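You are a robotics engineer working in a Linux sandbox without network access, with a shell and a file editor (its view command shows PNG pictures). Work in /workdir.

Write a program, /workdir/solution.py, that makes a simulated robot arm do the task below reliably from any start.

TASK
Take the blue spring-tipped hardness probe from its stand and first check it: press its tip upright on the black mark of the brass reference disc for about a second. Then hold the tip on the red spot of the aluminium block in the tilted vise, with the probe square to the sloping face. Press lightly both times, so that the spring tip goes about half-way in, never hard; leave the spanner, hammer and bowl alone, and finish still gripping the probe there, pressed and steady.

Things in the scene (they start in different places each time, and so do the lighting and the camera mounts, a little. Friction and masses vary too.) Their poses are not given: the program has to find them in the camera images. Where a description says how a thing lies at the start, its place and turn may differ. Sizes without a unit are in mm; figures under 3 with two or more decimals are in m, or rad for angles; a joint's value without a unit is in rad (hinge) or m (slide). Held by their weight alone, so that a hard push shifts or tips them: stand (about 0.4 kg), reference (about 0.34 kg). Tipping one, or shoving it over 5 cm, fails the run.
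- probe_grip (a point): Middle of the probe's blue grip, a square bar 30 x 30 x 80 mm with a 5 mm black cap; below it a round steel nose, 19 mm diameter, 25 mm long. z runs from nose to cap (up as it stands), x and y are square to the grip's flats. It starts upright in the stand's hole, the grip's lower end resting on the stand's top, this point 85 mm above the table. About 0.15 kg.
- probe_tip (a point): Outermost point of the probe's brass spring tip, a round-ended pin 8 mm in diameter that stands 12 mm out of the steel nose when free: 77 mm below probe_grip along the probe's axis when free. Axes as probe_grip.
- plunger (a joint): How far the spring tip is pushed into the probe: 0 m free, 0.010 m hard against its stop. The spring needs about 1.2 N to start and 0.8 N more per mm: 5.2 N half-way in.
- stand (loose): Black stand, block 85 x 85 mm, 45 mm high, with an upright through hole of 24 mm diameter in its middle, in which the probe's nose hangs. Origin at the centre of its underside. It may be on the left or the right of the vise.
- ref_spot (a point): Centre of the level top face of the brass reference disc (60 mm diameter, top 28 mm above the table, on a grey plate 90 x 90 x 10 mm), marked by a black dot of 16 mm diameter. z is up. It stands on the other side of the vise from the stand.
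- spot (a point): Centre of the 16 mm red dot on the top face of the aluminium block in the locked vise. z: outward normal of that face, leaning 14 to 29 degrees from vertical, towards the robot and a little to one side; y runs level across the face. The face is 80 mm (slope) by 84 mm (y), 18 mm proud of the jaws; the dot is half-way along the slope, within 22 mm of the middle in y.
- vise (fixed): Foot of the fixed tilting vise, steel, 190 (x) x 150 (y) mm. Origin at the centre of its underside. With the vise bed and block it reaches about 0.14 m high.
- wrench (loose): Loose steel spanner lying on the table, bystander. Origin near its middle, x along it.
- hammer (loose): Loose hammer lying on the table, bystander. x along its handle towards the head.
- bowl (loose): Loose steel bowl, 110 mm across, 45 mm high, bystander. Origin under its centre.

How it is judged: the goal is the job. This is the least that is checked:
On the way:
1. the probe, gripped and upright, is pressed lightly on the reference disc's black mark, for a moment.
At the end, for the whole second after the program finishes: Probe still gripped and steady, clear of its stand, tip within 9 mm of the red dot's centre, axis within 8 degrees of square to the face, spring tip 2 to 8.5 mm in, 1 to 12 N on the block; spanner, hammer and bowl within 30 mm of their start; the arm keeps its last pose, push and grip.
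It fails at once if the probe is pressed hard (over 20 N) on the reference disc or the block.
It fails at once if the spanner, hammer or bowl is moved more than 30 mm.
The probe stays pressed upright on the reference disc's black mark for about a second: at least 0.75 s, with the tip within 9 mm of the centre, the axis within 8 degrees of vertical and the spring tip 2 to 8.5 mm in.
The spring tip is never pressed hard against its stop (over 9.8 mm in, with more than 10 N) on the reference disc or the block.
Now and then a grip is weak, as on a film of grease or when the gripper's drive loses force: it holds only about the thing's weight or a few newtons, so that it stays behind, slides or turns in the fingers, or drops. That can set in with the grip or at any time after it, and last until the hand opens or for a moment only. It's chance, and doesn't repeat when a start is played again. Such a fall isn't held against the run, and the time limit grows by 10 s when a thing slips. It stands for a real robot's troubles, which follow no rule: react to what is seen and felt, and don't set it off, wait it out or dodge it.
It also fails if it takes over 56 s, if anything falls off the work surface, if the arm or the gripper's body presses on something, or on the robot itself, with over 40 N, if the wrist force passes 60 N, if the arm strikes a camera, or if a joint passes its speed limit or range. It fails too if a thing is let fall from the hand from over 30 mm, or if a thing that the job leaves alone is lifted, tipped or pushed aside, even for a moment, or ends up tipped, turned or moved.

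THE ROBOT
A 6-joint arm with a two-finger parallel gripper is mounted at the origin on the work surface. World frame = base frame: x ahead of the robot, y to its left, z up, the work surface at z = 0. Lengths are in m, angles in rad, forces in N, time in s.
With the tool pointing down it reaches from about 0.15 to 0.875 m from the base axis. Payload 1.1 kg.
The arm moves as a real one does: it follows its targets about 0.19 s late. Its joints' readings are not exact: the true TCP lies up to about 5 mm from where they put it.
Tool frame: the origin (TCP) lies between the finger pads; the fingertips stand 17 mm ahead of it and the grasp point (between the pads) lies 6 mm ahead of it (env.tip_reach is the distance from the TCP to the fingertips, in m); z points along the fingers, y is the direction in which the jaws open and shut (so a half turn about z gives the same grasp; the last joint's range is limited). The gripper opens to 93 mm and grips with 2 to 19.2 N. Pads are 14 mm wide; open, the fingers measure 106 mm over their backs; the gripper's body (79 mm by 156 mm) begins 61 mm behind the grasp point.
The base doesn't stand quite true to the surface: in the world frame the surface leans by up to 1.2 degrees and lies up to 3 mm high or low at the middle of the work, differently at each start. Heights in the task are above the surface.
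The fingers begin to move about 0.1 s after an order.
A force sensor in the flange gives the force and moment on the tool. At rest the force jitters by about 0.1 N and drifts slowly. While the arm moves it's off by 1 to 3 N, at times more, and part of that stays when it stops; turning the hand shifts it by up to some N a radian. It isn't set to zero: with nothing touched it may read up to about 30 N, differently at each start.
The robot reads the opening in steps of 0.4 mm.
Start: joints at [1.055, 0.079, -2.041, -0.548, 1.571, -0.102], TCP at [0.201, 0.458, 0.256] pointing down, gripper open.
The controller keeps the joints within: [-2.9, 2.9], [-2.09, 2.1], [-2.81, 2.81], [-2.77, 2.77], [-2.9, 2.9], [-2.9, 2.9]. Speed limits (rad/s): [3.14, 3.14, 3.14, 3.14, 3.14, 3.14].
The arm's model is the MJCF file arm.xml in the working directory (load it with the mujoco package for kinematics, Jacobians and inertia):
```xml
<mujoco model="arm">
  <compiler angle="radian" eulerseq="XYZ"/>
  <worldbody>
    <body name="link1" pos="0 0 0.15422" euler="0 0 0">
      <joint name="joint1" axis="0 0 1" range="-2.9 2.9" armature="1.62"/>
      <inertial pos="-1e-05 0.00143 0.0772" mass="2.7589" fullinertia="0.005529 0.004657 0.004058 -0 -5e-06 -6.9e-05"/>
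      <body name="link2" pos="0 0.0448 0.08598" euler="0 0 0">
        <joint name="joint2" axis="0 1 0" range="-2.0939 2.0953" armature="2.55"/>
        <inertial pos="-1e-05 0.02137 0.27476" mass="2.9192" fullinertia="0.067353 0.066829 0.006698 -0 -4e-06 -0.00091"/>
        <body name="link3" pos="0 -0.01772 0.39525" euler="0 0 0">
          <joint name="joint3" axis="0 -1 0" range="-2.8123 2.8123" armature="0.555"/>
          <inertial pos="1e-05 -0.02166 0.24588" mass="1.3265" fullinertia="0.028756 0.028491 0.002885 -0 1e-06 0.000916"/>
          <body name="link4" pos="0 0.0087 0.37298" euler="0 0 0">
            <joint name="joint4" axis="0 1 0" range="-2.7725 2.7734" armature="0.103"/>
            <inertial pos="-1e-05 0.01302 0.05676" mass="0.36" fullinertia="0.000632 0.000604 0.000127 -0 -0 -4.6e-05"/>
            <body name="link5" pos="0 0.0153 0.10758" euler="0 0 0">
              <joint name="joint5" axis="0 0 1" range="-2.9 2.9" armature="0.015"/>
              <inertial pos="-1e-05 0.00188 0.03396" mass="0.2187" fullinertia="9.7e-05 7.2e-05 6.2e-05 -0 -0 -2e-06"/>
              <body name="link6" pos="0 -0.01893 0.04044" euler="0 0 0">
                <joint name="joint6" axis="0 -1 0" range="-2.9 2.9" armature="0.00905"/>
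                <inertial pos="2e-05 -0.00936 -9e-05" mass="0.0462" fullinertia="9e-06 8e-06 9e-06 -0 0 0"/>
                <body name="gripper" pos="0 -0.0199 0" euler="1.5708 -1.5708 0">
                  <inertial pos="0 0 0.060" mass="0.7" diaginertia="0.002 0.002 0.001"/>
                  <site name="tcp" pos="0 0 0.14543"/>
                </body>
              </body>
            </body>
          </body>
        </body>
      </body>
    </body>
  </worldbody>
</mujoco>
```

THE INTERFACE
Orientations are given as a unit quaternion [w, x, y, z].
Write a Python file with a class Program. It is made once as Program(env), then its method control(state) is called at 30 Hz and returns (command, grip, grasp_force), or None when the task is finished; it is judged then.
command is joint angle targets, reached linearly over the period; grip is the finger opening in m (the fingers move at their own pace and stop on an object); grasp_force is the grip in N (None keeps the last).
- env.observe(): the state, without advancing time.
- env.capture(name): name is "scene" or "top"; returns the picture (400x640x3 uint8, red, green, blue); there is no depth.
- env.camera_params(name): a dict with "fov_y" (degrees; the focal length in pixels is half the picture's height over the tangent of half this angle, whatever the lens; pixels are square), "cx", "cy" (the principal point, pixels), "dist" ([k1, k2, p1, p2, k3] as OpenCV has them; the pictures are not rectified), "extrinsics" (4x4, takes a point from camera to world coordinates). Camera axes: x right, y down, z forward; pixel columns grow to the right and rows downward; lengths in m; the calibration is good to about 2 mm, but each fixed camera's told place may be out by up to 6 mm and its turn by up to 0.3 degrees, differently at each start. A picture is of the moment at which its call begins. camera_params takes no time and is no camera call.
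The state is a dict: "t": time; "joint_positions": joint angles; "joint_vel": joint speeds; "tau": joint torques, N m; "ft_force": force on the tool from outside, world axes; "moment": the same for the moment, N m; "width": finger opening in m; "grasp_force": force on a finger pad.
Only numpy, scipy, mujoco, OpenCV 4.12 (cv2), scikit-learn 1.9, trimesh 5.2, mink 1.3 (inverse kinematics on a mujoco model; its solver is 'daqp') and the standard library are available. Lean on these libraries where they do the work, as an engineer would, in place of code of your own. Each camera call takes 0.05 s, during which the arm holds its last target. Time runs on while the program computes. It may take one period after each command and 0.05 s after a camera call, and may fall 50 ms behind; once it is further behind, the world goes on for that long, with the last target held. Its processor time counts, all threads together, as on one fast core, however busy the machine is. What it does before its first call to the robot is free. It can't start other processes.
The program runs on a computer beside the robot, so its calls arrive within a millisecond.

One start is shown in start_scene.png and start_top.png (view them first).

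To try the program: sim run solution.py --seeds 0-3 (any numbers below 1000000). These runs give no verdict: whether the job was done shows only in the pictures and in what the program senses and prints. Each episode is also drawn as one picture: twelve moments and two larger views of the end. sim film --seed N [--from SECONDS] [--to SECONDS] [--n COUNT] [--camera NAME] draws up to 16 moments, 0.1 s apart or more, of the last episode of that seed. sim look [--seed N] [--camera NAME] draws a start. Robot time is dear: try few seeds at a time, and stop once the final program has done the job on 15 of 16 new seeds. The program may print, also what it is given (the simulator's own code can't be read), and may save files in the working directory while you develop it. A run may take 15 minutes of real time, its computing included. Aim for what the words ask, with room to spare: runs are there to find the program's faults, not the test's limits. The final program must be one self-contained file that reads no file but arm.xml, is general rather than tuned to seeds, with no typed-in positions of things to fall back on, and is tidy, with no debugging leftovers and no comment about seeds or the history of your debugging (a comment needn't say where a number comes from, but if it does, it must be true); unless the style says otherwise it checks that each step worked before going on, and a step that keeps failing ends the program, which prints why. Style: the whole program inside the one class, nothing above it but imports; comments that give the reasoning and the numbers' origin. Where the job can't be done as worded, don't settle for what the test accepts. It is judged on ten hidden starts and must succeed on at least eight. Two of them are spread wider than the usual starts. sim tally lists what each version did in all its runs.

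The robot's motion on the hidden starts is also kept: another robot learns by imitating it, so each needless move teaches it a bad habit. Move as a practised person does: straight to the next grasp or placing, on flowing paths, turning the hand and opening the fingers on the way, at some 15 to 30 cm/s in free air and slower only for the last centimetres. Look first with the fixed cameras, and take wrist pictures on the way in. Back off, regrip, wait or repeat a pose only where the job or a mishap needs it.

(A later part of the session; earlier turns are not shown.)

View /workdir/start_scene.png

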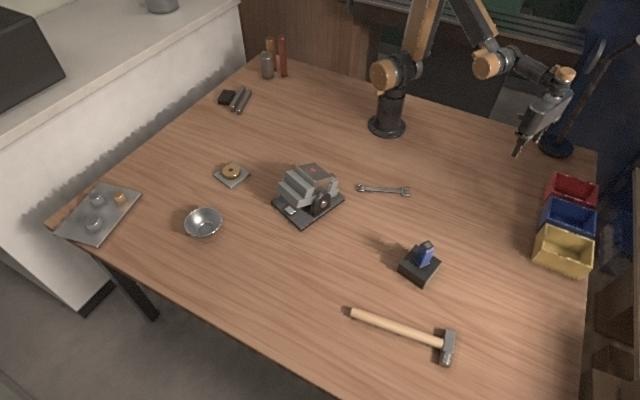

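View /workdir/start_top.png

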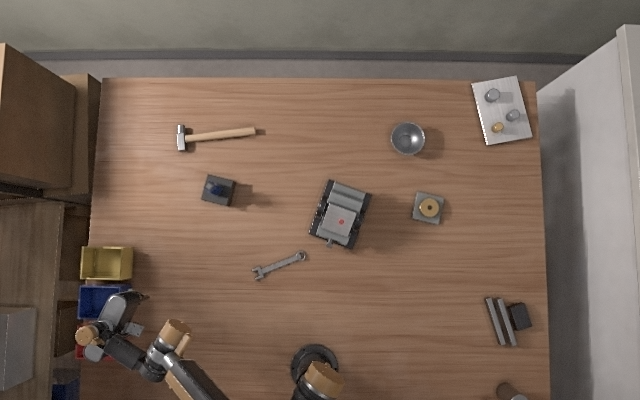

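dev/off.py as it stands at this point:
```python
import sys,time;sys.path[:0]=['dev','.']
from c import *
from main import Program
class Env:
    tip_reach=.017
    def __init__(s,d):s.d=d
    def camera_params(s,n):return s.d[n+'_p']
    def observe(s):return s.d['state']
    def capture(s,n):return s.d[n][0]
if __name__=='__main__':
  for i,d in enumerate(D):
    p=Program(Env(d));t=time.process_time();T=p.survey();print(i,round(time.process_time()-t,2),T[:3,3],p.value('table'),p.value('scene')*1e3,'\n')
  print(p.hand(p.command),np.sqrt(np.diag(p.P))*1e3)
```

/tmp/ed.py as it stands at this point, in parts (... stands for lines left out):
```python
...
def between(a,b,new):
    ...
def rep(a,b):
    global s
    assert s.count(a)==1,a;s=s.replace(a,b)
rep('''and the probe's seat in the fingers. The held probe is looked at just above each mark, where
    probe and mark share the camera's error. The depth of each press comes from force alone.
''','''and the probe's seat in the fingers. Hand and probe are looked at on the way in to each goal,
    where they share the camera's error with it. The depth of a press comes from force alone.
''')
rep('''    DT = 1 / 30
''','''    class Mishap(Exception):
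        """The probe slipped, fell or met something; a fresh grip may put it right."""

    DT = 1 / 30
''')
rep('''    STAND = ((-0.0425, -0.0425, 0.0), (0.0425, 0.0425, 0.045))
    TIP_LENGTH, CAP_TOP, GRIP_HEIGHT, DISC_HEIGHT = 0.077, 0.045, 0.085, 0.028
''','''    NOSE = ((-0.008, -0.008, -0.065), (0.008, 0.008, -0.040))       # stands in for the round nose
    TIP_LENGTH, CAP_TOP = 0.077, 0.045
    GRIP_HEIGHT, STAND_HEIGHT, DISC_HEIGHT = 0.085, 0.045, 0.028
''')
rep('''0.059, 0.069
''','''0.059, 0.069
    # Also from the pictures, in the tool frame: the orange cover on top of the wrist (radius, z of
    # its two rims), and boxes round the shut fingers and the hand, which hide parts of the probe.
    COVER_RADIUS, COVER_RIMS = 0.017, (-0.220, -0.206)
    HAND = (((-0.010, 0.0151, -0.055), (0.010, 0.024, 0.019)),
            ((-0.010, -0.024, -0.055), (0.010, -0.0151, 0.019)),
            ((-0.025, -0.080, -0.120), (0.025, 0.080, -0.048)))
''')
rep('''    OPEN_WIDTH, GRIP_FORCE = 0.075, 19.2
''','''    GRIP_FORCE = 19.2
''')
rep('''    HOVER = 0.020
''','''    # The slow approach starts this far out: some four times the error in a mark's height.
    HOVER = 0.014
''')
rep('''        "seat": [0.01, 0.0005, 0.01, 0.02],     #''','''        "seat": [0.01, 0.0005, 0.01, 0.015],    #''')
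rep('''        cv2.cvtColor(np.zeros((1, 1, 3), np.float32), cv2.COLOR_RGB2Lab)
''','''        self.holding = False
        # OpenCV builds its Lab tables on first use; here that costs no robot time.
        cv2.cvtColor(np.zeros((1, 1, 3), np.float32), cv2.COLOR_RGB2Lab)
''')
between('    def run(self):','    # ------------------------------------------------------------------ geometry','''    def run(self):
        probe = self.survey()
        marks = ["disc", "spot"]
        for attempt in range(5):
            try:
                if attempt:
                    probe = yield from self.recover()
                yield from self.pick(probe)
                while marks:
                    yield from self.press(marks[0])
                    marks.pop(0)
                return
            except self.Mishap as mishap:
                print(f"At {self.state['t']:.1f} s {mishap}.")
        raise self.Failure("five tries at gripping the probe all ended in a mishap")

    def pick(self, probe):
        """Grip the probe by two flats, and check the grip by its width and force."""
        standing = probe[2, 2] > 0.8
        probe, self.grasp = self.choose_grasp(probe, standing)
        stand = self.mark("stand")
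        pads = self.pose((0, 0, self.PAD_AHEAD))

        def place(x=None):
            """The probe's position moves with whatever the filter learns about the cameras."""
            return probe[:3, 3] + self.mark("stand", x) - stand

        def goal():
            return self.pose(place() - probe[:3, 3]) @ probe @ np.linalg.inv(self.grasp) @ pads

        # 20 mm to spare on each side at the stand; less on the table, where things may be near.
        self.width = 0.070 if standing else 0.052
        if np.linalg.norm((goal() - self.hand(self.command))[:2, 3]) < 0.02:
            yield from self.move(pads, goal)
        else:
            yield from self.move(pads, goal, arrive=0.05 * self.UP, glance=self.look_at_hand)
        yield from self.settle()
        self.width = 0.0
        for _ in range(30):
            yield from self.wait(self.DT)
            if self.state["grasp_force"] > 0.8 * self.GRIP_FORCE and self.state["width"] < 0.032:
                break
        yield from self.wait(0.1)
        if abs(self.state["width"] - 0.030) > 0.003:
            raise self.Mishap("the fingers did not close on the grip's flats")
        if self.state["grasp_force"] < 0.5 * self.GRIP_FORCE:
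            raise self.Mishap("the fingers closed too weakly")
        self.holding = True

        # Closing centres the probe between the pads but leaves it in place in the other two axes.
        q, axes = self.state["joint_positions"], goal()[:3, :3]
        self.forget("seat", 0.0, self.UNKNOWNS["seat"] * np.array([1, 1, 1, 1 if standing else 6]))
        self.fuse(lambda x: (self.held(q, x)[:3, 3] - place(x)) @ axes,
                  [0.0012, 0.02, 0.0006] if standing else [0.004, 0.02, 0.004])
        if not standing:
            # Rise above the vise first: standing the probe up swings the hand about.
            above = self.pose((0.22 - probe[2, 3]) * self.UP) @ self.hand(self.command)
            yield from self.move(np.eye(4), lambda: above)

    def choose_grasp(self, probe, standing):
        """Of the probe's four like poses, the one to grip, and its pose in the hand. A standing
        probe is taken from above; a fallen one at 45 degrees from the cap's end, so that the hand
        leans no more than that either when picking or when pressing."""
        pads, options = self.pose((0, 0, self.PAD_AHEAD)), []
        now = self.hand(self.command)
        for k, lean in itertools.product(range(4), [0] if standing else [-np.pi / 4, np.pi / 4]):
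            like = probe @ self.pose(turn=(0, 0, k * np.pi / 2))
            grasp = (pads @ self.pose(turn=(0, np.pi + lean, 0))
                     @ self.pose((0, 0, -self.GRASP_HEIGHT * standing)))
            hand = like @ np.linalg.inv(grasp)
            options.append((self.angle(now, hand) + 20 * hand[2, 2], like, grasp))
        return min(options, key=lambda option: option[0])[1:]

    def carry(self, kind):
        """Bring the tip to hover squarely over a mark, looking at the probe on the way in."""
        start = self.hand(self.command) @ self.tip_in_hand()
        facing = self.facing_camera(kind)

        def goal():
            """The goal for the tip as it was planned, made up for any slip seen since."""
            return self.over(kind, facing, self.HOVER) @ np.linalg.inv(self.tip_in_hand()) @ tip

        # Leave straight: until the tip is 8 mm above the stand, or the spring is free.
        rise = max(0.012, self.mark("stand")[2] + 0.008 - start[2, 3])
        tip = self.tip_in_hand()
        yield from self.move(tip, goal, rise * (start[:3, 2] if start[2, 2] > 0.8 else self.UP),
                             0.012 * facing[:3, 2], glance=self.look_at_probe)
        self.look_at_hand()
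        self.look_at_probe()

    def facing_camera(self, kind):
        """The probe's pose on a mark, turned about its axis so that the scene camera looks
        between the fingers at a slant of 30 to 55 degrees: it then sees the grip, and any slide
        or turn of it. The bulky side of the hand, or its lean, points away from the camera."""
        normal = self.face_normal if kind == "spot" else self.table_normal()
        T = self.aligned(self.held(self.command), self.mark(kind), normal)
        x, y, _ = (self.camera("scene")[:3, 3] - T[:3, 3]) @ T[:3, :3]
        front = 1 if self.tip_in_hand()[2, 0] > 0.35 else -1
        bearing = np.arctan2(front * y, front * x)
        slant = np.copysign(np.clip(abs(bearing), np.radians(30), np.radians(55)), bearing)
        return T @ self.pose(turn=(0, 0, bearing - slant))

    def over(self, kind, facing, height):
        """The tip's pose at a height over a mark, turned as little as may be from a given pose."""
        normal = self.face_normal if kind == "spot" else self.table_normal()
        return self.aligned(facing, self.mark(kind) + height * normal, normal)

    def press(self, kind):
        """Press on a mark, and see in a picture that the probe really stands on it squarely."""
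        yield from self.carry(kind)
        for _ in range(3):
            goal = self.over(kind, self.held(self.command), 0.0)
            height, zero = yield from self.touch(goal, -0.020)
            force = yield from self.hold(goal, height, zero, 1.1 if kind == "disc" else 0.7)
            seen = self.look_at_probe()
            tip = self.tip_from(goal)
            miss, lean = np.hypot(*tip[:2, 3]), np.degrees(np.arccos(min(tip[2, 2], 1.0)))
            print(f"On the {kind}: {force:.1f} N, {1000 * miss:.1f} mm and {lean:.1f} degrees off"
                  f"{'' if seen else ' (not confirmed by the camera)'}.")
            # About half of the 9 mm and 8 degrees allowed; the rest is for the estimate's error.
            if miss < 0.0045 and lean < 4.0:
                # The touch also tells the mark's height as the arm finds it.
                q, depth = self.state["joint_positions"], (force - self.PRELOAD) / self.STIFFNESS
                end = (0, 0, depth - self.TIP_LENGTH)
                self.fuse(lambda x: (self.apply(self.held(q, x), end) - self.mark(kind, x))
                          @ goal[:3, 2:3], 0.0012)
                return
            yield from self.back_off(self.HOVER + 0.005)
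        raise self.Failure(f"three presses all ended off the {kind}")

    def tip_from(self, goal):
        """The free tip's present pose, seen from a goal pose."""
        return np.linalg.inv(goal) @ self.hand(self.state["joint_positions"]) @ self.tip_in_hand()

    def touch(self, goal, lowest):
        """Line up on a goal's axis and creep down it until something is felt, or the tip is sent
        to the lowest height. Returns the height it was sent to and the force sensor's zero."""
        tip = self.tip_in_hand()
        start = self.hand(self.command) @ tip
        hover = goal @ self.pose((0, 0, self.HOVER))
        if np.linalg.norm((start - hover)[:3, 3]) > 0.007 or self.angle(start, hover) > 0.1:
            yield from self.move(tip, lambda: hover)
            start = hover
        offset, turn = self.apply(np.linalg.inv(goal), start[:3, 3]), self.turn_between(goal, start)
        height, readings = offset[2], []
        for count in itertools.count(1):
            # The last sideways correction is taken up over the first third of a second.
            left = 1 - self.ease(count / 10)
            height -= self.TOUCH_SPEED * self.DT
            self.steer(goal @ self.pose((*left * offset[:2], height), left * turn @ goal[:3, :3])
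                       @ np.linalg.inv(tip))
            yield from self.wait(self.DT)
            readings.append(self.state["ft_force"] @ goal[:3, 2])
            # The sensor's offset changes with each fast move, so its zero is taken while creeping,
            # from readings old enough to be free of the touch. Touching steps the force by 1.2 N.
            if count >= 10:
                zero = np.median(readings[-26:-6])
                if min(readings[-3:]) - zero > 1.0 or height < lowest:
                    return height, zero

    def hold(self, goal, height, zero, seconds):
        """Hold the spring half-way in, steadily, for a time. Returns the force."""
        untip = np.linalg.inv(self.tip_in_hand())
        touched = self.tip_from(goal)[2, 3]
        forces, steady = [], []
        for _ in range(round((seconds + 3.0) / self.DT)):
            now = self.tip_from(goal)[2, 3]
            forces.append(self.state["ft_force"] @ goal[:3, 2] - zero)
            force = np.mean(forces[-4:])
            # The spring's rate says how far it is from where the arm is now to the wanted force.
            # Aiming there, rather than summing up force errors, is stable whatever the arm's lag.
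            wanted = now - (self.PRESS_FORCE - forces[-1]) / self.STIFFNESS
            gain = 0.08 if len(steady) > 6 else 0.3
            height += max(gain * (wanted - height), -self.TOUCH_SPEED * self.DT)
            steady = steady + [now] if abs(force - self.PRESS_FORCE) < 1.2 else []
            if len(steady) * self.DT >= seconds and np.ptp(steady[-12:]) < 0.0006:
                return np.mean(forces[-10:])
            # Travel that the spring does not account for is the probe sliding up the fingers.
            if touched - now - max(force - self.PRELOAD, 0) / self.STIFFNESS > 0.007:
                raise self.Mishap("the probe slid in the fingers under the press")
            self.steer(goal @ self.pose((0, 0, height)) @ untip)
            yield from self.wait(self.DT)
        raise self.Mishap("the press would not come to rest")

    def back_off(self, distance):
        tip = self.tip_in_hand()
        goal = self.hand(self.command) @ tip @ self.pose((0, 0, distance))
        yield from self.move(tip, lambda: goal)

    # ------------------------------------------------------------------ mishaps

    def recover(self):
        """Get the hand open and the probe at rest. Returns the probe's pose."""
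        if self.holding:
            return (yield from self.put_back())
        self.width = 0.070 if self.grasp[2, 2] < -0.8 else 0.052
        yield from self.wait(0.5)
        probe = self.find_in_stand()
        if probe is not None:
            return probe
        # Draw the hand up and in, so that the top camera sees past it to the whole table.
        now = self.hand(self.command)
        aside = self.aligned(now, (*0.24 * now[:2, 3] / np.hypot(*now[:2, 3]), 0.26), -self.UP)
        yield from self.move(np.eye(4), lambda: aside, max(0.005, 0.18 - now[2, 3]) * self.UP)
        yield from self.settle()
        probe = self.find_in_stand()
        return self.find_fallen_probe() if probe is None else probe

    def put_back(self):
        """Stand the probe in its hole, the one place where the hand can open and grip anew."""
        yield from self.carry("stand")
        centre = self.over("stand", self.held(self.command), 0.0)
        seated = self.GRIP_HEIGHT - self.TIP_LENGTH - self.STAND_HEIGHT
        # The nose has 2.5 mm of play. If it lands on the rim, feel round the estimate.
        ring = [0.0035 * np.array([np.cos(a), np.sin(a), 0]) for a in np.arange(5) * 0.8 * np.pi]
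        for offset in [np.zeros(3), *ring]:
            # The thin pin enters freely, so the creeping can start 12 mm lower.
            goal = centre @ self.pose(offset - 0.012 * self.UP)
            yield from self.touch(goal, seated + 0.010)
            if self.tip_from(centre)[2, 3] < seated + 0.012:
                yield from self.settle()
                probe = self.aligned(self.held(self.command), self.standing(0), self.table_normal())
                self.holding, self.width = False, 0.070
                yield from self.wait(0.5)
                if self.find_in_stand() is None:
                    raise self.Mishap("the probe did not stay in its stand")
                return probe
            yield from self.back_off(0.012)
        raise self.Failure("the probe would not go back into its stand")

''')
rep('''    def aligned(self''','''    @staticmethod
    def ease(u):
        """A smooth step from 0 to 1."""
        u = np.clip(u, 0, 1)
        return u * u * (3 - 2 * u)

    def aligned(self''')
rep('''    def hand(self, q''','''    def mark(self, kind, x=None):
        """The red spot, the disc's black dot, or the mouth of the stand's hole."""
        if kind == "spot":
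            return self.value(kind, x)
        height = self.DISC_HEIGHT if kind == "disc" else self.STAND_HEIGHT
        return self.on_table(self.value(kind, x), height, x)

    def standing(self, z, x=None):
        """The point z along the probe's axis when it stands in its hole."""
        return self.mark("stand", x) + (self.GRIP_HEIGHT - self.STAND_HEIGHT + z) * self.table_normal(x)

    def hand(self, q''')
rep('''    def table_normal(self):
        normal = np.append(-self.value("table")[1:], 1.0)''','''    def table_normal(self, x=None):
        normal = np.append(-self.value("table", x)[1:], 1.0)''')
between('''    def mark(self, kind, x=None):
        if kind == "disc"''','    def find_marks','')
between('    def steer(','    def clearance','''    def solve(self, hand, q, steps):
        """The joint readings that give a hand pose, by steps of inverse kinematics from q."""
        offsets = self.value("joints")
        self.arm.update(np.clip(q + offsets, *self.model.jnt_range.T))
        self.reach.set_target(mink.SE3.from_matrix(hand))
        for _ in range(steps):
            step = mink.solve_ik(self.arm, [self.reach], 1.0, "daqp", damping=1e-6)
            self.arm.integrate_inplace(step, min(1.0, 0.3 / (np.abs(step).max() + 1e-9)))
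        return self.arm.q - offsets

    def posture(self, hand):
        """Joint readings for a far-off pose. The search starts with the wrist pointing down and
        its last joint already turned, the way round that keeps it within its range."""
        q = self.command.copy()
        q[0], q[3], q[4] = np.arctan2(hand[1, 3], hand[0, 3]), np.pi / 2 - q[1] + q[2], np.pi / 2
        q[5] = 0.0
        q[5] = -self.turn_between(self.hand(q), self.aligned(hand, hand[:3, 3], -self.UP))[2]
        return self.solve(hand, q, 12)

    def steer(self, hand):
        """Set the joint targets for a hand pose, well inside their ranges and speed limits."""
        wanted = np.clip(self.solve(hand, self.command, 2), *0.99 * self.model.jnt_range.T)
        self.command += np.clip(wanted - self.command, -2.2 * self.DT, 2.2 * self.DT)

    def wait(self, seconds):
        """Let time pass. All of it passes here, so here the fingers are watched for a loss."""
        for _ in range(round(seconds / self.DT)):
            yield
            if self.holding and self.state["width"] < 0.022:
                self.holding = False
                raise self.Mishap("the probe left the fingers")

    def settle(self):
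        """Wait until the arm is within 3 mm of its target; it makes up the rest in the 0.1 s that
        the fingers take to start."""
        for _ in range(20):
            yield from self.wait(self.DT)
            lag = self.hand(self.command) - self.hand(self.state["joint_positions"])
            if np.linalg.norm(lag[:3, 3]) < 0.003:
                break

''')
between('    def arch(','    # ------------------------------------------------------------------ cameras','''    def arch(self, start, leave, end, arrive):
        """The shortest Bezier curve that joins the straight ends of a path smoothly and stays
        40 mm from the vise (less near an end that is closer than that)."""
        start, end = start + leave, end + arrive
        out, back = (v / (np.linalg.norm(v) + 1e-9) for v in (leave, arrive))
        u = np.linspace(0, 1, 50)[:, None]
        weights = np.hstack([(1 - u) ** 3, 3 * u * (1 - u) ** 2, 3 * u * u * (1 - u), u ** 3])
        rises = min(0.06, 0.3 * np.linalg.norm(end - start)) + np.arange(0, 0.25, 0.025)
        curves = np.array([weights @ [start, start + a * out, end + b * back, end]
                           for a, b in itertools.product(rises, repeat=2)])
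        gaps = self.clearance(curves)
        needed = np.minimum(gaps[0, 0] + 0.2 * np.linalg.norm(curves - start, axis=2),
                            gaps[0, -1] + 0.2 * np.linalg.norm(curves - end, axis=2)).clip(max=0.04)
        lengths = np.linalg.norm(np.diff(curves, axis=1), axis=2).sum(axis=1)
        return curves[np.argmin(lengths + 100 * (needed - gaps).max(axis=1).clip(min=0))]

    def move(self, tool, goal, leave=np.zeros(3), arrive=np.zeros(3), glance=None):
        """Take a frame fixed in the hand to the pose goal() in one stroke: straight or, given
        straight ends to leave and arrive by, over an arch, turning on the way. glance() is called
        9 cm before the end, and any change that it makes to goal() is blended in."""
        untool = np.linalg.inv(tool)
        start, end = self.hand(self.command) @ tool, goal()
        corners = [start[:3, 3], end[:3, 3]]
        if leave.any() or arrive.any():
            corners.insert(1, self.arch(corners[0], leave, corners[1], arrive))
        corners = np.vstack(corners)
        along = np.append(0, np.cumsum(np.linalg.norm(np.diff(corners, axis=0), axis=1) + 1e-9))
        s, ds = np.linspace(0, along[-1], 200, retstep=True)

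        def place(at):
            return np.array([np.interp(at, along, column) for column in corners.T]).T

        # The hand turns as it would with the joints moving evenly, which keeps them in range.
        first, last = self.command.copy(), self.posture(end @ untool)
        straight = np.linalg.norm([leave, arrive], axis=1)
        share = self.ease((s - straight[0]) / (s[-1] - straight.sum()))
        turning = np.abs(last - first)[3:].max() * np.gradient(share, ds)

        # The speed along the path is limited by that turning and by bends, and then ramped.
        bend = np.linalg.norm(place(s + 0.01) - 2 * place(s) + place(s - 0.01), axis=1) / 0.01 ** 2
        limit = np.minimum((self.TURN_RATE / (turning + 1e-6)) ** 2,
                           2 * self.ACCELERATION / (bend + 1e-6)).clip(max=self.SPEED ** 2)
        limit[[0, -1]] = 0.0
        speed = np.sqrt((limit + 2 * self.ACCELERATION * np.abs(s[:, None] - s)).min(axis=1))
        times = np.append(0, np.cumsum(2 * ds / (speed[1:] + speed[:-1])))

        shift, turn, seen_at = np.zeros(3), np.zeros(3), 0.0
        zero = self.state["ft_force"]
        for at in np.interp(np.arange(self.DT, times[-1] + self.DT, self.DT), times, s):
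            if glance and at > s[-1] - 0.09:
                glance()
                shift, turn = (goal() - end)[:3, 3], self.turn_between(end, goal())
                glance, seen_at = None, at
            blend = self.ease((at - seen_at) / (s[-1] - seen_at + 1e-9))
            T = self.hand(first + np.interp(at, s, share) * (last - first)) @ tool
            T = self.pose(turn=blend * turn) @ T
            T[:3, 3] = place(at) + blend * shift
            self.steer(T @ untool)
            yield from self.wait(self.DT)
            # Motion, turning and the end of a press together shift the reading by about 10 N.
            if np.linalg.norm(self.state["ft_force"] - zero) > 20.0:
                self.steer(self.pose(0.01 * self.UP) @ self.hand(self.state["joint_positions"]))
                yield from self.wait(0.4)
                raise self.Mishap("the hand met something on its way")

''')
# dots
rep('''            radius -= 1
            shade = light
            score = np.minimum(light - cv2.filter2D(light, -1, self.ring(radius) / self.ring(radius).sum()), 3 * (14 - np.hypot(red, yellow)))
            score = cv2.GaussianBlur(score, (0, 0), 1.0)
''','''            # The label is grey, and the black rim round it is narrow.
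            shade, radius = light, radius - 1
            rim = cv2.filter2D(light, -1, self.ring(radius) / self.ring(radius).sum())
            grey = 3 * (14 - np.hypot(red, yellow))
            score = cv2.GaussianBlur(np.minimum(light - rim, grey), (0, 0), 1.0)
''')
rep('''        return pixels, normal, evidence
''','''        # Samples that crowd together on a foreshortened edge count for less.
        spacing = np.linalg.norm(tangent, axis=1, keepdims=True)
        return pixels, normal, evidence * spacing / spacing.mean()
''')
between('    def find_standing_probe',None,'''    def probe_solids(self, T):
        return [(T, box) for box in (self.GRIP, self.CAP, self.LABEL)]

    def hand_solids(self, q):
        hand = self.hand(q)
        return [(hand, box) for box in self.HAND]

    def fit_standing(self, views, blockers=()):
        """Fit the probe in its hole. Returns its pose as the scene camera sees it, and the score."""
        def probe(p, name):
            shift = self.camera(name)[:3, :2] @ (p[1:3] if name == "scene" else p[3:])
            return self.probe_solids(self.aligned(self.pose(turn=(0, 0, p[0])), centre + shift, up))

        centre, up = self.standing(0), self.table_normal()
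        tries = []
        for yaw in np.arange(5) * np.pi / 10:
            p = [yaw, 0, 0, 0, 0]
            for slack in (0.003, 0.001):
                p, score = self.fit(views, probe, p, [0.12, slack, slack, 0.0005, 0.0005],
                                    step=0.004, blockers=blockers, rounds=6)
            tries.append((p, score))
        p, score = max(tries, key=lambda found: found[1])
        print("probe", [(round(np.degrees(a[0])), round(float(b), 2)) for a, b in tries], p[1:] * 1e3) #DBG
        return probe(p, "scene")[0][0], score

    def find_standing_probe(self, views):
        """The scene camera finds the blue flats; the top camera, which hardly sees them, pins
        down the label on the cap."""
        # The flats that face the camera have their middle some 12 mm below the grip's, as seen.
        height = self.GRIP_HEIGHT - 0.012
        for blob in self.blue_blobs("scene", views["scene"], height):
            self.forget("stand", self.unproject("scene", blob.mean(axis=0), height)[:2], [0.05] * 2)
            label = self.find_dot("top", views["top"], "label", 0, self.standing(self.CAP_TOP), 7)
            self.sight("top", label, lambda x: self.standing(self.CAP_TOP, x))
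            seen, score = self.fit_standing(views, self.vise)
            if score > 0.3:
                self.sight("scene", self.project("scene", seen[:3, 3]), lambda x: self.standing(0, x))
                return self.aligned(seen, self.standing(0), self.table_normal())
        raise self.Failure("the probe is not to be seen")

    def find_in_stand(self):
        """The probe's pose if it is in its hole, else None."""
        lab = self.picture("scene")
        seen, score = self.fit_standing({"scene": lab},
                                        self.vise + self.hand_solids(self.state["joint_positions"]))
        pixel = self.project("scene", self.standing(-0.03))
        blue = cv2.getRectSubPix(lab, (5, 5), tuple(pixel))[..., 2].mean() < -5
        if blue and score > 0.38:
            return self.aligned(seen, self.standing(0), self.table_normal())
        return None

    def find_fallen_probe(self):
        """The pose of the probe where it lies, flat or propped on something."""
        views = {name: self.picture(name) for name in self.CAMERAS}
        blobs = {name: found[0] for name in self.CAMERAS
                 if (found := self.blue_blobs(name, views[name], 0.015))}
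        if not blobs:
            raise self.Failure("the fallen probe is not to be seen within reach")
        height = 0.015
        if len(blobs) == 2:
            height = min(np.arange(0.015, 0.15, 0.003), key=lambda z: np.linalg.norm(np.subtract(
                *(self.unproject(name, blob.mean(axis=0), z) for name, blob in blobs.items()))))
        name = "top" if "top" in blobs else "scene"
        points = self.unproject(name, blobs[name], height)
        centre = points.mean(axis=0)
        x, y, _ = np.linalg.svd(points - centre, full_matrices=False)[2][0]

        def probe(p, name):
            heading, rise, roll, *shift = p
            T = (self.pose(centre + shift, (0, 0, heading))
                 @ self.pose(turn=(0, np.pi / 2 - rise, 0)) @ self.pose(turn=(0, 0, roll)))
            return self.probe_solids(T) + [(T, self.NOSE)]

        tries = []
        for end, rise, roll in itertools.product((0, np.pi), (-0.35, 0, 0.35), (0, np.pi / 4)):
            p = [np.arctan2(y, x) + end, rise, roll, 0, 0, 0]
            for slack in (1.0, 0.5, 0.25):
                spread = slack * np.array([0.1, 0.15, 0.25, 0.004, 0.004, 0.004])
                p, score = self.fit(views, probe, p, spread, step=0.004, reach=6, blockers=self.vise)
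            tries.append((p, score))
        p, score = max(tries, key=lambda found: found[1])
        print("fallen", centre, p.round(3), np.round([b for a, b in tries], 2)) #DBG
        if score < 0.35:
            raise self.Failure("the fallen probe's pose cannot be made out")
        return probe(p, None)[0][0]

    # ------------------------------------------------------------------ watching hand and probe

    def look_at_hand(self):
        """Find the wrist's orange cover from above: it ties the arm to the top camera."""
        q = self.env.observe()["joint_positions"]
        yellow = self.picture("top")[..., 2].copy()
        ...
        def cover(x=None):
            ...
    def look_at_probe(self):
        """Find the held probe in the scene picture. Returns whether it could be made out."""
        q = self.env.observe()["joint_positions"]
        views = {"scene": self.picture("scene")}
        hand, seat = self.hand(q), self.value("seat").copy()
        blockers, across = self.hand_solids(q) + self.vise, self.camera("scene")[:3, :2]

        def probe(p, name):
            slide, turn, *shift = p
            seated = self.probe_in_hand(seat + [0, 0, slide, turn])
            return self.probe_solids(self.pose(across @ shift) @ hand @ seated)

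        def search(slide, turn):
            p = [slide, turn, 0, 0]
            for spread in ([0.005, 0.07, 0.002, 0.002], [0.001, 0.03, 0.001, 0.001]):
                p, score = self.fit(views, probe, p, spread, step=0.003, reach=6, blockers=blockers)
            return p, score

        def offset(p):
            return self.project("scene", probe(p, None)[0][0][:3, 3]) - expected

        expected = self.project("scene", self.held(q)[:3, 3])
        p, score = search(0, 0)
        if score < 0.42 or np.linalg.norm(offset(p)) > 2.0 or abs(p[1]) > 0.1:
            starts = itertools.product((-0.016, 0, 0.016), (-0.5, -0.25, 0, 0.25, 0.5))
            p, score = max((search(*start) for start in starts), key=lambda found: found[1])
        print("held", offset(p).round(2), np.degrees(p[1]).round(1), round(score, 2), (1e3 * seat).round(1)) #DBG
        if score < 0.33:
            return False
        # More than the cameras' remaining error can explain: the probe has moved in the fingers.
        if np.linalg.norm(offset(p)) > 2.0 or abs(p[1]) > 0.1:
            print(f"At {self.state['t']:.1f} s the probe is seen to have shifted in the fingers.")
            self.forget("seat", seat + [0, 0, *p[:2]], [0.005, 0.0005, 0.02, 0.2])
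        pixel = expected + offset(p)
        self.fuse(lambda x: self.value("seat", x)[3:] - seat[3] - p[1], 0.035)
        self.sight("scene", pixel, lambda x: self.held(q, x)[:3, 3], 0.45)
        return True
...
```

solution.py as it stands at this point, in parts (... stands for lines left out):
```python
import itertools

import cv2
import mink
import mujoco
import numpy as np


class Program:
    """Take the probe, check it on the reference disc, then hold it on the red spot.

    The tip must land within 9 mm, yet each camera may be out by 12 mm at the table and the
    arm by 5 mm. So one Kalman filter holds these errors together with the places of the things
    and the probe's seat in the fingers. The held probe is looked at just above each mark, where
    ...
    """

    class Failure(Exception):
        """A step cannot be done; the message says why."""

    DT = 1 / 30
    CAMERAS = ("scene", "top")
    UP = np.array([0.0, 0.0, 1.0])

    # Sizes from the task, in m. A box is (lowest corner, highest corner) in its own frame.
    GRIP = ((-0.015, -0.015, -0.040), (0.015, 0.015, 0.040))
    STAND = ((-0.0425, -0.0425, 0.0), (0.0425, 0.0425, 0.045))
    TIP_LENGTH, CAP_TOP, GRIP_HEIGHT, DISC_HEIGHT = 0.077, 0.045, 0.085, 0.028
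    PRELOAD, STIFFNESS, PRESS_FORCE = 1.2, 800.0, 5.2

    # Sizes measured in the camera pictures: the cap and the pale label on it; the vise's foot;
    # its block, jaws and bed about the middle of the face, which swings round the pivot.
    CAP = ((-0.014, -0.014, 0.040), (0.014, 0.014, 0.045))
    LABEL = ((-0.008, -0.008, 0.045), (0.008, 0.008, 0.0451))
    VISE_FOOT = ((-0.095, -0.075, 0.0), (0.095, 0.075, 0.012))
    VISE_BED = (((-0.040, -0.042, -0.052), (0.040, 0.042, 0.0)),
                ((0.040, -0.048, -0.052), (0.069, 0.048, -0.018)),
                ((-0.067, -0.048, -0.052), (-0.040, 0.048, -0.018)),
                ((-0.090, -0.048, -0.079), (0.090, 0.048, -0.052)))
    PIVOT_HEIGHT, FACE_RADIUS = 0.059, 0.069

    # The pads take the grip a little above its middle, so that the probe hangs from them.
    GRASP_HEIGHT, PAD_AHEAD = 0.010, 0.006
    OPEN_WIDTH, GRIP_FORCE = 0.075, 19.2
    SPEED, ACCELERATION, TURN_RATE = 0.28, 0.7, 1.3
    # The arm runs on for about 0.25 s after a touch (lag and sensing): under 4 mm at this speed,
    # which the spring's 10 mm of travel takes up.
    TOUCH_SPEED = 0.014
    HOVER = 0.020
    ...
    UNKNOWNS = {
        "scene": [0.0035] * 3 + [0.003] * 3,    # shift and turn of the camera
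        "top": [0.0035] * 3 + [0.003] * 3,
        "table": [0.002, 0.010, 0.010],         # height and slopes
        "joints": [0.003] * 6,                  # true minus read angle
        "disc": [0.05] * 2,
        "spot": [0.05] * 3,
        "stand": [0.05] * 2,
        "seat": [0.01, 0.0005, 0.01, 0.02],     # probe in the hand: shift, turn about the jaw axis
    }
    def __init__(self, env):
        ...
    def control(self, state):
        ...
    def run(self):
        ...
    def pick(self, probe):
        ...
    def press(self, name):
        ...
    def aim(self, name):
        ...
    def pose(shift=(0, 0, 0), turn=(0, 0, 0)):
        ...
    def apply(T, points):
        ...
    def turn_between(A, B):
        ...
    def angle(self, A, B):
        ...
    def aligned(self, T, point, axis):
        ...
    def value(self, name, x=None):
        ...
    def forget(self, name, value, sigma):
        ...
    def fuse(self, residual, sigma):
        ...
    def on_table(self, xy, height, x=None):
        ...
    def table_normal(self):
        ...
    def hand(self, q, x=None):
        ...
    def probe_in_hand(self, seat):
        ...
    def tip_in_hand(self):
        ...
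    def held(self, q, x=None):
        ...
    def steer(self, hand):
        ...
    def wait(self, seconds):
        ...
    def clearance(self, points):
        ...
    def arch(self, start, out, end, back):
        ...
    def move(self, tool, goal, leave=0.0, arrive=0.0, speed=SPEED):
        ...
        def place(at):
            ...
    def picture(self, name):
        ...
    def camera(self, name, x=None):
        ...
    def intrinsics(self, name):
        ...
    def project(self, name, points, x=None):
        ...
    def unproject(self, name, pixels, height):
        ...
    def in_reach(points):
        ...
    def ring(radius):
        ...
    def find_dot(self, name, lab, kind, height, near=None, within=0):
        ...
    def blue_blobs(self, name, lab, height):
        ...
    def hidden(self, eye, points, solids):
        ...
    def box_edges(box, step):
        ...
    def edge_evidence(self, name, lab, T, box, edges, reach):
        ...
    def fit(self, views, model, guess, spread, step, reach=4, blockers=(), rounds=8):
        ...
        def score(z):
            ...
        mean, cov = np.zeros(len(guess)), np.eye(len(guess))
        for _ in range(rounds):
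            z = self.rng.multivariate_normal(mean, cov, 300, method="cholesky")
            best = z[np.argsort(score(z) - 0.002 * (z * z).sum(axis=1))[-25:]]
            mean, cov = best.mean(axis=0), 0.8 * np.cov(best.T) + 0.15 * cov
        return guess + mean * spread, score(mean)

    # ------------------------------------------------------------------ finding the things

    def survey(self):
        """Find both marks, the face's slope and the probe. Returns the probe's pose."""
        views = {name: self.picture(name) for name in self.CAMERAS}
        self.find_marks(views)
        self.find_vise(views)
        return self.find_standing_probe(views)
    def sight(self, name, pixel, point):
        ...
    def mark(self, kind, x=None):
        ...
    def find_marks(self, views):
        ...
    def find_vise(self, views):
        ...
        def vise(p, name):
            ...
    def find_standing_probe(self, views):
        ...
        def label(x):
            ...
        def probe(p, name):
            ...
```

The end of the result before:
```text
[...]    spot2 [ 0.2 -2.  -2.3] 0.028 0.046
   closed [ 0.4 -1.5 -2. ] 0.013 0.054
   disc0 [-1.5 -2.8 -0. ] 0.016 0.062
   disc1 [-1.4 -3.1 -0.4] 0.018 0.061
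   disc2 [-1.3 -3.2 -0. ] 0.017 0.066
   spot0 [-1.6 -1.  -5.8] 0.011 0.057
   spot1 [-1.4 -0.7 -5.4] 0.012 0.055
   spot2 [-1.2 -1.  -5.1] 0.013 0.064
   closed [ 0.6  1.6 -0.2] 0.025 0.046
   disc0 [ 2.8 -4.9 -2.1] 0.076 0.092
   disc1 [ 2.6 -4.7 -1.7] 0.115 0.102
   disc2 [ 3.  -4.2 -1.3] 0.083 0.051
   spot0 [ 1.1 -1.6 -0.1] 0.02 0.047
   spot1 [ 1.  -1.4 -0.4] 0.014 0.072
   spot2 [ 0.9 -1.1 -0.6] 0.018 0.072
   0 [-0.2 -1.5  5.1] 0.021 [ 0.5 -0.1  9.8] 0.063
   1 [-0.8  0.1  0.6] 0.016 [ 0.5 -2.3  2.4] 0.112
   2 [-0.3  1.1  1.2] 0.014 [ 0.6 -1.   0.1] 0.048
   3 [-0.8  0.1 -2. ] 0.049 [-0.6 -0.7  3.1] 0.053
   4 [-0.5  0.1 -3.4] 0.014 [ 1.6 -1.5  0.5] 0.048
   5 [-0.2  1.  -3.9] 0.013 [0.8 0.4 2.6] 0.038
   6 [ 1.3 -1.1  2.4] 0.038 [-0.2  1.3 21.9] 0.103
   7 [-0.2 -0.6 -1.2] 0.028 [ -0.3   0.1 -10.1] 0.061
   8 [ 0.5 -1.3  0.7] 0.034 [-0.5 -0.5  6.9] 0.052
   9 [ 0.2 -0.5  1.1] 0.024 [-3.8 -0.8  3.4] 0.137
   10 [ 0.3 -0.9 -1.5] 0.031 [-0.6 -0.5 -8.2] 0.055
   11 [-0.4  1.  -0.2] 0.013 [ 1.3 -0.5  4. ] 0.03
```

```bash
cd /workdir; cat > /tmp/h.py <<'E'
s=open('/workdir/dev/main.py').read()
def between(a,b,new):
    global s
    i=s.index(a);j=s.index(b,i) if b else len(s);s=s[:i]+new+s[j:]
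def rep(a,b):
    global s
    assert s.count(a)==1,a;s=s.replace(a,b)
def save():open('/workdir/dev/main.py','w').write(s)
E
cat > /tmp/ed.py <<'E'
from h import *
rep("import numpy as np\n","import numpy as np\nfrom scipy.optimize import least_squares\n")
rep("    GRIP = ((-0.015, -0.015, -0.040), (0.015, 0.015, 0.040))\n","")
between("    # Sizes measured in the camera","    LABEL =","""    # Sizes measured in the camera pictures: the grip less its bevels, the blue patch that it makes,
    # the cap and the pale label on it; the vise's foot; its block, jaws and bed about the middle
    # of the face, which swings round the pivot.
    GRIP = ((-0.0143, -0.0143, -0.038), (0.0143, 0.0143, 0.040))
    BLUE = ((-0.0143, -0.0143, -0.033), (0.0143, 0.0143, 0.047))
    CAP = ((-0.012, -0.012, 0.040), (0.012, 0.012, 0.045))
""")
between("    HAND = (","\n    # The pads take","""    HAND = (((-0.008, 0.015, -0.055), (0.008, 0.0205, 0.018)),
            ((-0.008, -0.0205, -0.055), (0.008, -0.015, 0.018)),
            ((-0.021, -0.072, -0.120), (0.021, 0.072, -0.053)))
""")
rep("slant of 30 to 55 degrees","slant of 35 to 55 degrees");rep("np.radians(30), np","np.radians(35), np")
rep('''    # ------------------------------------------------------------------ finding the things
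''','''    def coverage(self, name, solids, pixels):
        """How much of each pixel each face of each solid covers, nearer solids hiding the rest.
        The solids come nearest first; the first four faces of each are its sides."""
        rounds = [[np.roll((side, i, j), k) for i, j in ((0, 0), (1, 0), (1, 1), (0, 1))[::2 * side - 1]]
                  for k in range(3) for side in (0, 1)]
        corners = self.project(name, np.array([self.apply(T, np.where(rounds, box[1], box[0]))
                                               for T, box in solids]))
        edges = np.roll(corners, -1, axis=2) - corners
        inward = edges[..., ::-1] * [1, -1] / (np.linalg.norm(edges, axis=3, keepdims=True) + 1e-9)
        shown = (inward[:, :, 0] * edges[:, :, 1]).sum(axis=2) > 0
        inside = inward[shown] @ pixels.T - (inward * corners)[shown].sum(axis=2, keepdims=True)
        inside = np.clip(inside / 2, -0.5, 0.5)
        cover = np.zeros((*shown.shape, len(pixels)))
        cover[shown] = np.prod((inside[:, :2] + inside[:, 2:]).clip(min=0), axis=1)
        cover[1:] *= np.cumprod(1 - cover.sum(axis=1).clip(max=1), axis=0)[:-1, None]
        return cover

    def blue_misfit(self, name, lab, near, hand):
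        """A function of the probe's pose, near a given one: how a drawing of it differs from the
        picture in blueness. Unlike edges, that is blind to glints on the bevels. All but the
        grip's flats are drawn grey, and the background is filled in from round about."""
        eye = self.camera(name)[:3, 3]

        def solids(T):
            return sorted([(T, self.BLUE), (T, self.NOSE), *hand], key=lambda solid: (
                np.linalg.norm((self.apply(solid[0], np.mean(solid[1], axis=0) * [1, 1, 0]) - eye))))

        return None

    # ------------------------------------------------------------------ finding the things
''')
between('        rounds = [[np.roll','        corners = self.project(name, np.array([self','')
rep("np.where(rounds, box[1]","np.where(self.FACES, box[1]")
rep('''    UP = np.array([0.0, 0.0, 1.0])
''','''    UP = np.array([0.0, 0.0, 1.0])
    # The corners of a unit cube's faces, anticlockwise from outside: the four sides, then the ends.
    FACES = np.array([[np.roll((side, i, j), axis)
                       for i, j in ((0, 0), (1, 0), (1, 1), (0, 1))[::2 * side - 1]]
                      for axis in range(3) for side in (0, 1)])
''')
rep('''nearer solids hiding the rest.
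        The solids come nearest first; the first four faces of each are its sides."""''','''given the nearest solid first."""''')
between('''        def solids(T):
            return sorted''','    # ------------------------------------------------------------------ finding','''        before, behind = [], []
        if hand:
            left, right, body = hand
            if (eye - body[0][:3, 3]) @ body[0][:3, 1] < 0:
                left, right = right, left
            before, behind = [body, left], [right]

        def draw(T):
            solids = [*before, (T, self.BLUE), (T, self.NOSE), *behind]
            return self.coverage(name, solids, pixels).reshape(-1, 6, *blue.shape)

        ends = self.project(name, self.apply(near, [self.NOSE[0], self.BLUE[1]] * self.UP))
        grid = np.dstack(np.meshgrid(*(np.arange(low - 13, high + 14, dtype=np.float32)
                                       for low, high in np.sort(ends.round(), axis=0).T)))
        pixels = grid.reshape(-1, 2)
        blue = -cv2.remap(lab, grid, None, cv2.INTER_NEAREST)[..., 2].astype(float)
        outside = (draw(near).sum(axis=(0, 1)) < 0.5) & (blue < 7)
        clear = 1.0 * (cv2.distanceTransform(np.uint8(outside), cv2.DIST_L2, 3) > 4.5)
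        background = (cv2.GaussianBlur(blue * clear, (41, 41), 2)
                      / (cv2.GaussianBlur(clear, (41, 41), 2) + 1e-30))
        used = clear == 0
        scale = np.linalg.norm((blue - background)[used])

        def smear(layer):
            """The cameras smear colour over about 2 pixels."""
            return cv2.GaussianBlur(layer, (13, 13), 2.1)[used]

        def misfit(T):
            cover = draw(T)
            rest = blue[used] - smear((1 - cover.sum(axis=(0, 1))) * background)
            flats = np.array([smear(flat) for flat in cover[len(before), :4]])
            shades = np.linalg.solve(flats @ flats.T + 0.05 * np.eye(4), flats @ rest)
            return (rest - shades.clip(min=0) @ flats) / scale

        return misfit

    def match_blue(self, views, model, guess, spread, hand=()):
        """Fit the probe's pose model(parameters) to the blue in the pictures. Returns the
        parameters and the share of the picture's contrast that is left unexplained."""
        guess, spread = np.array(guess, float), np.array(spread, float)
        misfits = [self.blue_misfit(name, lab, model(guess), hand) for name, lab in views.items()]

        def residual(z):
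            T = model(guess + (z - 1) * spread)
            return np.concatenate([misfit(T) for misfit in misfits] + [0.003 * (z - 1)])

        def slopes(z):
            here = residual(z)
            return np.array([residual(z + d) - here for d in 0.02 * np.eye(len(z))]).T / 0.02

        found = least_squares(residual, np.ones(len(guess)), slopes, ftol=0.01, max_nfev=10)
        return guess + (found.x - 1) * spread, 2 * found.cost / len(views)

''')
rep("        eye = self.camera(name)[:3, 3]\n\n        before","        eye = self.camera(name)[:3, 3]\n        before")
between('''        def probe(p, name):
            heading''','    # ------------------------------------------------------------------ watching','''        def probe(p):
            heading, rise, roll, *shift = p
            return (self.pose(centre + shift, (0, 0, heading))
                    @ self.pose(turn=(0, np.pi / 2 - rise, 0)) @ self.pose(turn=(0, 0, roll)))

        def flat(p):
            heading, *shift = p
            return probe([heading, 0, 0, *shift, self.on_table(centre[:2], 0.015)[2] - centre[2]])

        def best(model, starts, spread):
            rough = [self.match_blue(seen, model, start, spread)[0] for start in starts]
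            tries = [self.match_blue(seen, model, p, spread) for p in rough]
            print("fallen", centre, [(p.round(3), round(m, 3)) for p, m in tries]) #DBG
            p, misfit = min(tries, key=lambda found: found[1])
            return model(p), misfit

        # Either end may be the nose. Lying flat is by far the likeliest, so it gets the benefit.
        seen = {name: views[name] for name in blobs}
        headings = np.arctan2(y, x) + np.array([0, np.pi])
        lying, misfit = best(flat, [(h, 0, 0) for h in headings], [0.2, 0.006, 0.006])
        if misfit > 0.05:
            starts = [(h, 0, roll, 0, 0, 0) for h in headings for roll in (-0.4, 0.4)]
            propped, less = best(probe, starts, [0.2] * 3 + [0.006] * 3)
            if less < 0.6 * misfit:
                lying, misfit = propped, less
        if misfit > 0.25:
            raise self.Failure("the fallen probe's pose cannot be made out")
        return lying

''')
between("        blockers, across = self.hand_solids(q)",None,'''        fingers, across = self.hand_solids(q), self.camera("scene")[:3, :2]

        def probe(p):
            turn, *shift = p
            return self.pose(across @ shift) @ hand @ self.probe_in_hand(seat + [0, 0, 0, turn])

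        p, expected = np.zeros(3), self.project("scene", self.held(q)[:3, 3])
        for _ in range(3):
            p, misfit = self.match_blue(views, probe, p, [0.15, 0.006, 0.006], fingers)
            pixel = self.project("scene", probe(p)[:3, 3])
            # More than the fit's own scatter can explain: the probe has moved in the fingers.
            moved = np.linalg.norm(pixel - expected) > 2.0 or abs(p[0]) > 0.11
            if not moved:
                break
        print("held", (pixel - expected).round(2), np.degrees(p[0]).round(1), round(misfit, 3), (1e3 * seat).round(1)) #DBG
        if misfit > 0.2:
            return False
        if moved:
            print(f"At {self.state['t']:.1f} s the probe is seen to have shifted in the fingers.")
            self.forget("seat", seat + [0, 0, 0, p[0]], [0.005, 0.0005, 0.02, 0.2])
        self.fuse(lambda x: self.value("seat", x)[3:] - seat[3] - p[0], 0.04)
        self.sight("scene", pixel, lambda x: self.held(q, x)[:3, 3], 0.7)
        return True
''')
save()
E
python /tmp/ed.py; OMP_NUM_THREADS=1 python dev/held.py 1 | grep -v "seen to have"; python dev/off.py | grep probe
```

```text
vise [-19.0719  23.8338] [18.4552  0.8129 -0.3609 -0.631 ] 0.45869049430268
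probe [(6, 0.42), (34, 0.46), (40, 0.51), (44, 0.49), (52, 0.46)] [0.1104 0.0211 0.2159 0.0456]
hand [1.3 1.7] 0.43
jaw err [-0.1702  0.0957  0.0036]
disc0 held [-0.69  0.59] -4.5 0.087 [4.2 0.  0.6 0.1]
       [0, 0, 0.01, 0]held [ 0.4  -1.84] -3.2 0.092 [ 4.6  0.1 10.9 -9.7]
         tip err [-1.8157 -0.4455 -9.7695]
       [0, 0, -0.022, 0]held [-1.63  4.63] -3.7 0.095 [  4.6   0.1 -21.1  -9.7]
         tip err [-4.0451 -3.8329  0.8661]
       [0, 0, 0, 0.15]held [-0.47 -0.19] -12.2 0.093 [  4.6   0.1   0.9 140.3]
         tip err [-4.1056 -3.7665 -1.4456]
       [0, 0, 0.015, -0.45]held [2.2  0.82] 22.4 0.092 [   4.6    0.1   15.9 -459.7]
         tip err [-4.1695 -3.7319 -2.8539]
disc1 held [-0.22  0.13] -3.4 0.096 [ 4.6  0.1  0.9 -9.7]
hand [ 0.85 -0.85] 0.34
disc2 held [ 0.37 -0.35] -2.4 0.088 [  4.7  -0.    0.2 -16. ]
  miss [ 1.2007 -1.3935 -4.2003] 0.04489408799999994
spot0 held [-0.12  0.13] -4.6 0.104 [  4.7  -0.    0.  -20.1]
       [0, 0, 0.01, 0]held [ 1.2  -2.72] -4.5 0.094 [  4.7  -0.   10.3 -27.3]
         tip err [-4.2836 -4.5356 -1.9267]
       [0, 0, -0.022, 0]held [-3.04  6.89] -5.3 0.098 [  4.7  -0.  -21.7 -27.3]
         tip err [-5.4038 -5.0973 -1.1769]
       [0, 0, 0, 0.15]held [-0.37  0.16] -13.2 0.095 [  4.7  -0.    0.3 122.7]
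         tip err [-4.3753 -4.5307 -1.771 ]
       [0, 0, 0.015, -0.45]held [ 3.04 -1.38] 21.3 0.094 [   4.7   -0.    15.3 -477.3]
         tip err [-4.2384 -4.5045 -1.945 ]
spot1 held [-0.06  0.25] -4.7 0.104 [  4.7  -0.    0.3 -27.3]
hand [-0.45  0.15] 0.46
spot2 held [-0.3   0.57] -3.8 0.135 [  4.7  -0.    0.6 -34.1]
  miss [-0.9005 -2.5066 -6.3198] 0.04122921700000015
vise [18.1892 19.3135] [-4.2631 -0.9378 -0.4168 -0.6234] 0.550745830260539
probe [(0, 0.42), (31, 0.45), (34, 0.45), (51, 0.46), (54, 0.45)] [-0.4288 -2.0514  0.3335  0.22  ]
hand [0.7 1.6] 0.39
jaw err [-0.5839  0.6317 -0.0004]
disc0 held [-0.58 -0.4 ] -0.9 0.046 [ 2.9  0.  -0.4  0.1]
       [0, 0, 0.01, 0]held [ 0.75 -2.31] -1.3 0.048 [ 2.6  0.   9.5 -1.8]
         tip err [-2.1935 -1.7915 -1.5381]
       [0, 0, -0.022, 0]held [-2.84  4.61] -1.3 0.053 [  2.6   0.  -22.5  -1.8]
         tip err [-1.8141 -1.6384  1.315 ]
       [0, 0, 0, 0.15]held [-0.66 -0.56] -9.9 0.049 [  2.6   0.   -0.5 148.2]
         tip err [-2.0651 -1.7389 -0.7332]
       [0, 0, 0.015, -0.45]held [5.62 3.72] 12.0 0.091 [   2.6    0.    14.5 -451.8]
         tip err [-7.9276 -6.621   2.4107]
disc1 held [-0.34 -0.18] -1.3 0.05 [ 2.6  0.  -0.5 -1.8]
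hand [0. 0.] 0.33
disc2 held [-0.23 -0.12] -0.9 0.052 [ 2.5  0.  -0.5 -4.2]
  miss [-0.8773 -0.9811 -5.4811] 0.03581546400000013
spot0 held [-0.15  0.42] -8.1 0.03 [ 2.4  0.  -0.5 -5.7]
       [0, 0, 0.01, 0]held [ 0.45 -2.99] 0.9 0.03 [   2.6    0.    11.2 -146.8]
         tip err [ 1.2054  0.973  -0.3137]
       [0, 0, -0.022, 0]held [-0.67  7.23] -0.5 0.035 [   2.6    0.   -20.8 -146.8]
         tip err [-0.3223 -0.0409  1.0398]
       [0, 0, 0, 0.15]held [-0.05 -0.06] -8.1 0.033 [2.6 0.  1.2 3.2]
         tip err [ 0.8303  0.7229 -0.0018]
       [0, 0, 0.015, -0.45]held [ 1.6  -1.29] 26.9 0.029 [   2.6    0.    16.2 -596.8]
         tip err [ 1.366   1.0802 -0.4473]
spot1 held [0.09 0.15] 0.4 0.033 [   2.6    0.     1.2 -146.8]
hand [0.   0.15] 0.38
spot2 held [0.14 0.06] 0.9 0.035 [   2.8    0.     1.4 -143.3]
  miss [-9.8492 -7.7505 -5.4835] 0.03836300299999973
vise [-16.4629  21.7778] [ 9.595   0.4324  0.0548 -1.3798] 0.5605055798615444
probe [(0, 0.53), (2, 0.53), (26, 0.46), (70, 0.47), (86, 0.52)] [1.3555 4.9568 0.4862 0.1654]
hand [0.45 2.15] 0.34
jaw err [-4.9796 -0.029   0.0205]
disc0 held [-0.61 -0.79] 0.7 0.081 [0.9 0.  1.9 0. ]
       [0, 0, 0.01, 0]held [ 0.66 -2.2 ] 1.2 0.097 [ 0.2 -0.  11.5  1.4]
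         tip err [-0.0244  1.0177 -0.5158]
       [0, 0, -0.022, 0]held [-2.36  4.24] 1.0 0.101 [  0.2  -0.  -20.5   1.4]
         tip err [-0.0121  0.5318  3.1416]
       [0, 0, 0, 0.15]held [-0.93 -0.42] -7.5 0.097 [  0.2  -0.    1.5 151.4]
         tip err [-0.0177  0.8908  0.4206]
       [0, 0, 0.015, -0.45]held [ 5.21 -0.97] 26.9 0.102 [   0.2   -0.    16.5 -448.6]
         tip err [-0.029   0.8423 -0.9277]
disc1 held [-0.2  -0.18] 0.9 0.097 [ 0.2 -0.   1.5  1.4]
hand [ 1.15 -3.  ] 0.32
disc2 held [ 1.44 -0.03] -1.5 0.071 [ 1.5 -0.1 -1.6  3.2]
  miss [-0.0422 -0.7326 -1.2238] 0.04009295200000018
spot0 held [-0.24  0.67] -0.6 0.069 [ 2.1 -0.1 -2.1  0.2]
       [0, 0, 0.01, 0]held [ 0.81 -2.51] -0.9 0.079 [ 2.2 -0.1  8.8 -0.8]
         tip err [ 0.7351 -1.4529 -1.8358]
       [0, 0, -0.022, 0]held [-2.21  7.42] -1.1 0.081 [  2.2  -0.1 -23.2  -0.8]
         tip err [-0.0257 -1.1009 -0.1276]
       [0, 0, 0, 0.15]held [-0.65  0.47] -9.5 0.079 [  2.2  -0.1  -1.2 149.2]
         tip err [ 0.5686 -1.3649 -1.486 ]
       [0, 0, 0.015, -0.45]held [ 4.82 -1.68] 24.9 0.078 [   2.2   -0.1   13.8 -450.8]
         tip err [ 0.8178 -1.5486 -2.0095]
spot1 held [-0.13  0.54] -0.9 0.08 [ 2.2 -0.1 -1.2 -0.8]
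hand [0.  0.3] 0.4
spot2 held [-0.1   0.57] -1.6 0.075 [ 2.2 -0.1 -0.6 -2.2]
  miss [-2.0987 -0.8537 -3.6149] 0.04670543399999971
probe [(3, 0.41), (31, 0.46), (40, 0.51), (44, 0.49), (53, 0.46)] [0.1534 0.005  0.3004 0.1862]
probe [(6, 0.42), (30, 0.45), (35, 0.45), (52, 0.46), (59, 0.44)] [-0.393  -2.0908  0.4324  0.2599]
probe [(-2, 0.53), (1, 0.52), (28, 0.47), (68, 0.46), (86, 0.52)] [1.2794 5.3084 0.8437 0.2134]
probe [(-8, 0.47), (11, 0.43), (26, 0.41), (66, 0.43), (81, 0.47)] [-0.9376  0.8012 -0.2765 -0.3224]
probe [(-2, 0.52), (-1, 0.51), (30, 0.43), (79, 0.49), (86, 0.52)] [-3.2039 -2.0129  0.8468  0.0692]
probe [(20, 0.47), (34, 0.52), (37, 0.52), (40, 0.51), (50, 0.47)] [-3.2937  1.949  -0.0875 -0.1237]
probe [(1, 0.47), (2, 0.47), (43, 0.4), (80, 0.46), (84, 0.48)] [ 0.3424 -5.0535 -0.1555 -0.1021]
probe [(-13, 0.51), (20, 0.43), (37, 0.45), (66, 0.49), (74, 0.5)] [ 2.2886 -1.7167 -0.3903  0.04  ]
probe [(24, 0.47), (24, 0.47), (33, 0.47), (38, 0.47), (62, 0.42)] [-1.7587 -0.957  -0.1393 -0.0671]
probe [(-16, 0.41), (41, 0.42), (44, 0.43), (48, 0.43), (58, 0.41)] [-1.3847 -4.4335  0.0642 -0.0618]
probe [(-12, 0.44), (13, 0.39), (39, 0.38), (69, 0.44), (71, 0.44)] [ 0.6701 -3.4327 -0.0139 -0.4573]
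probe [(15, 0.57), (27, 0.58), (32, 0.57), (48, 0.51), (68, 0.51)] [ 0.7677 -1.6802  0.1616 -0.32  ]
```

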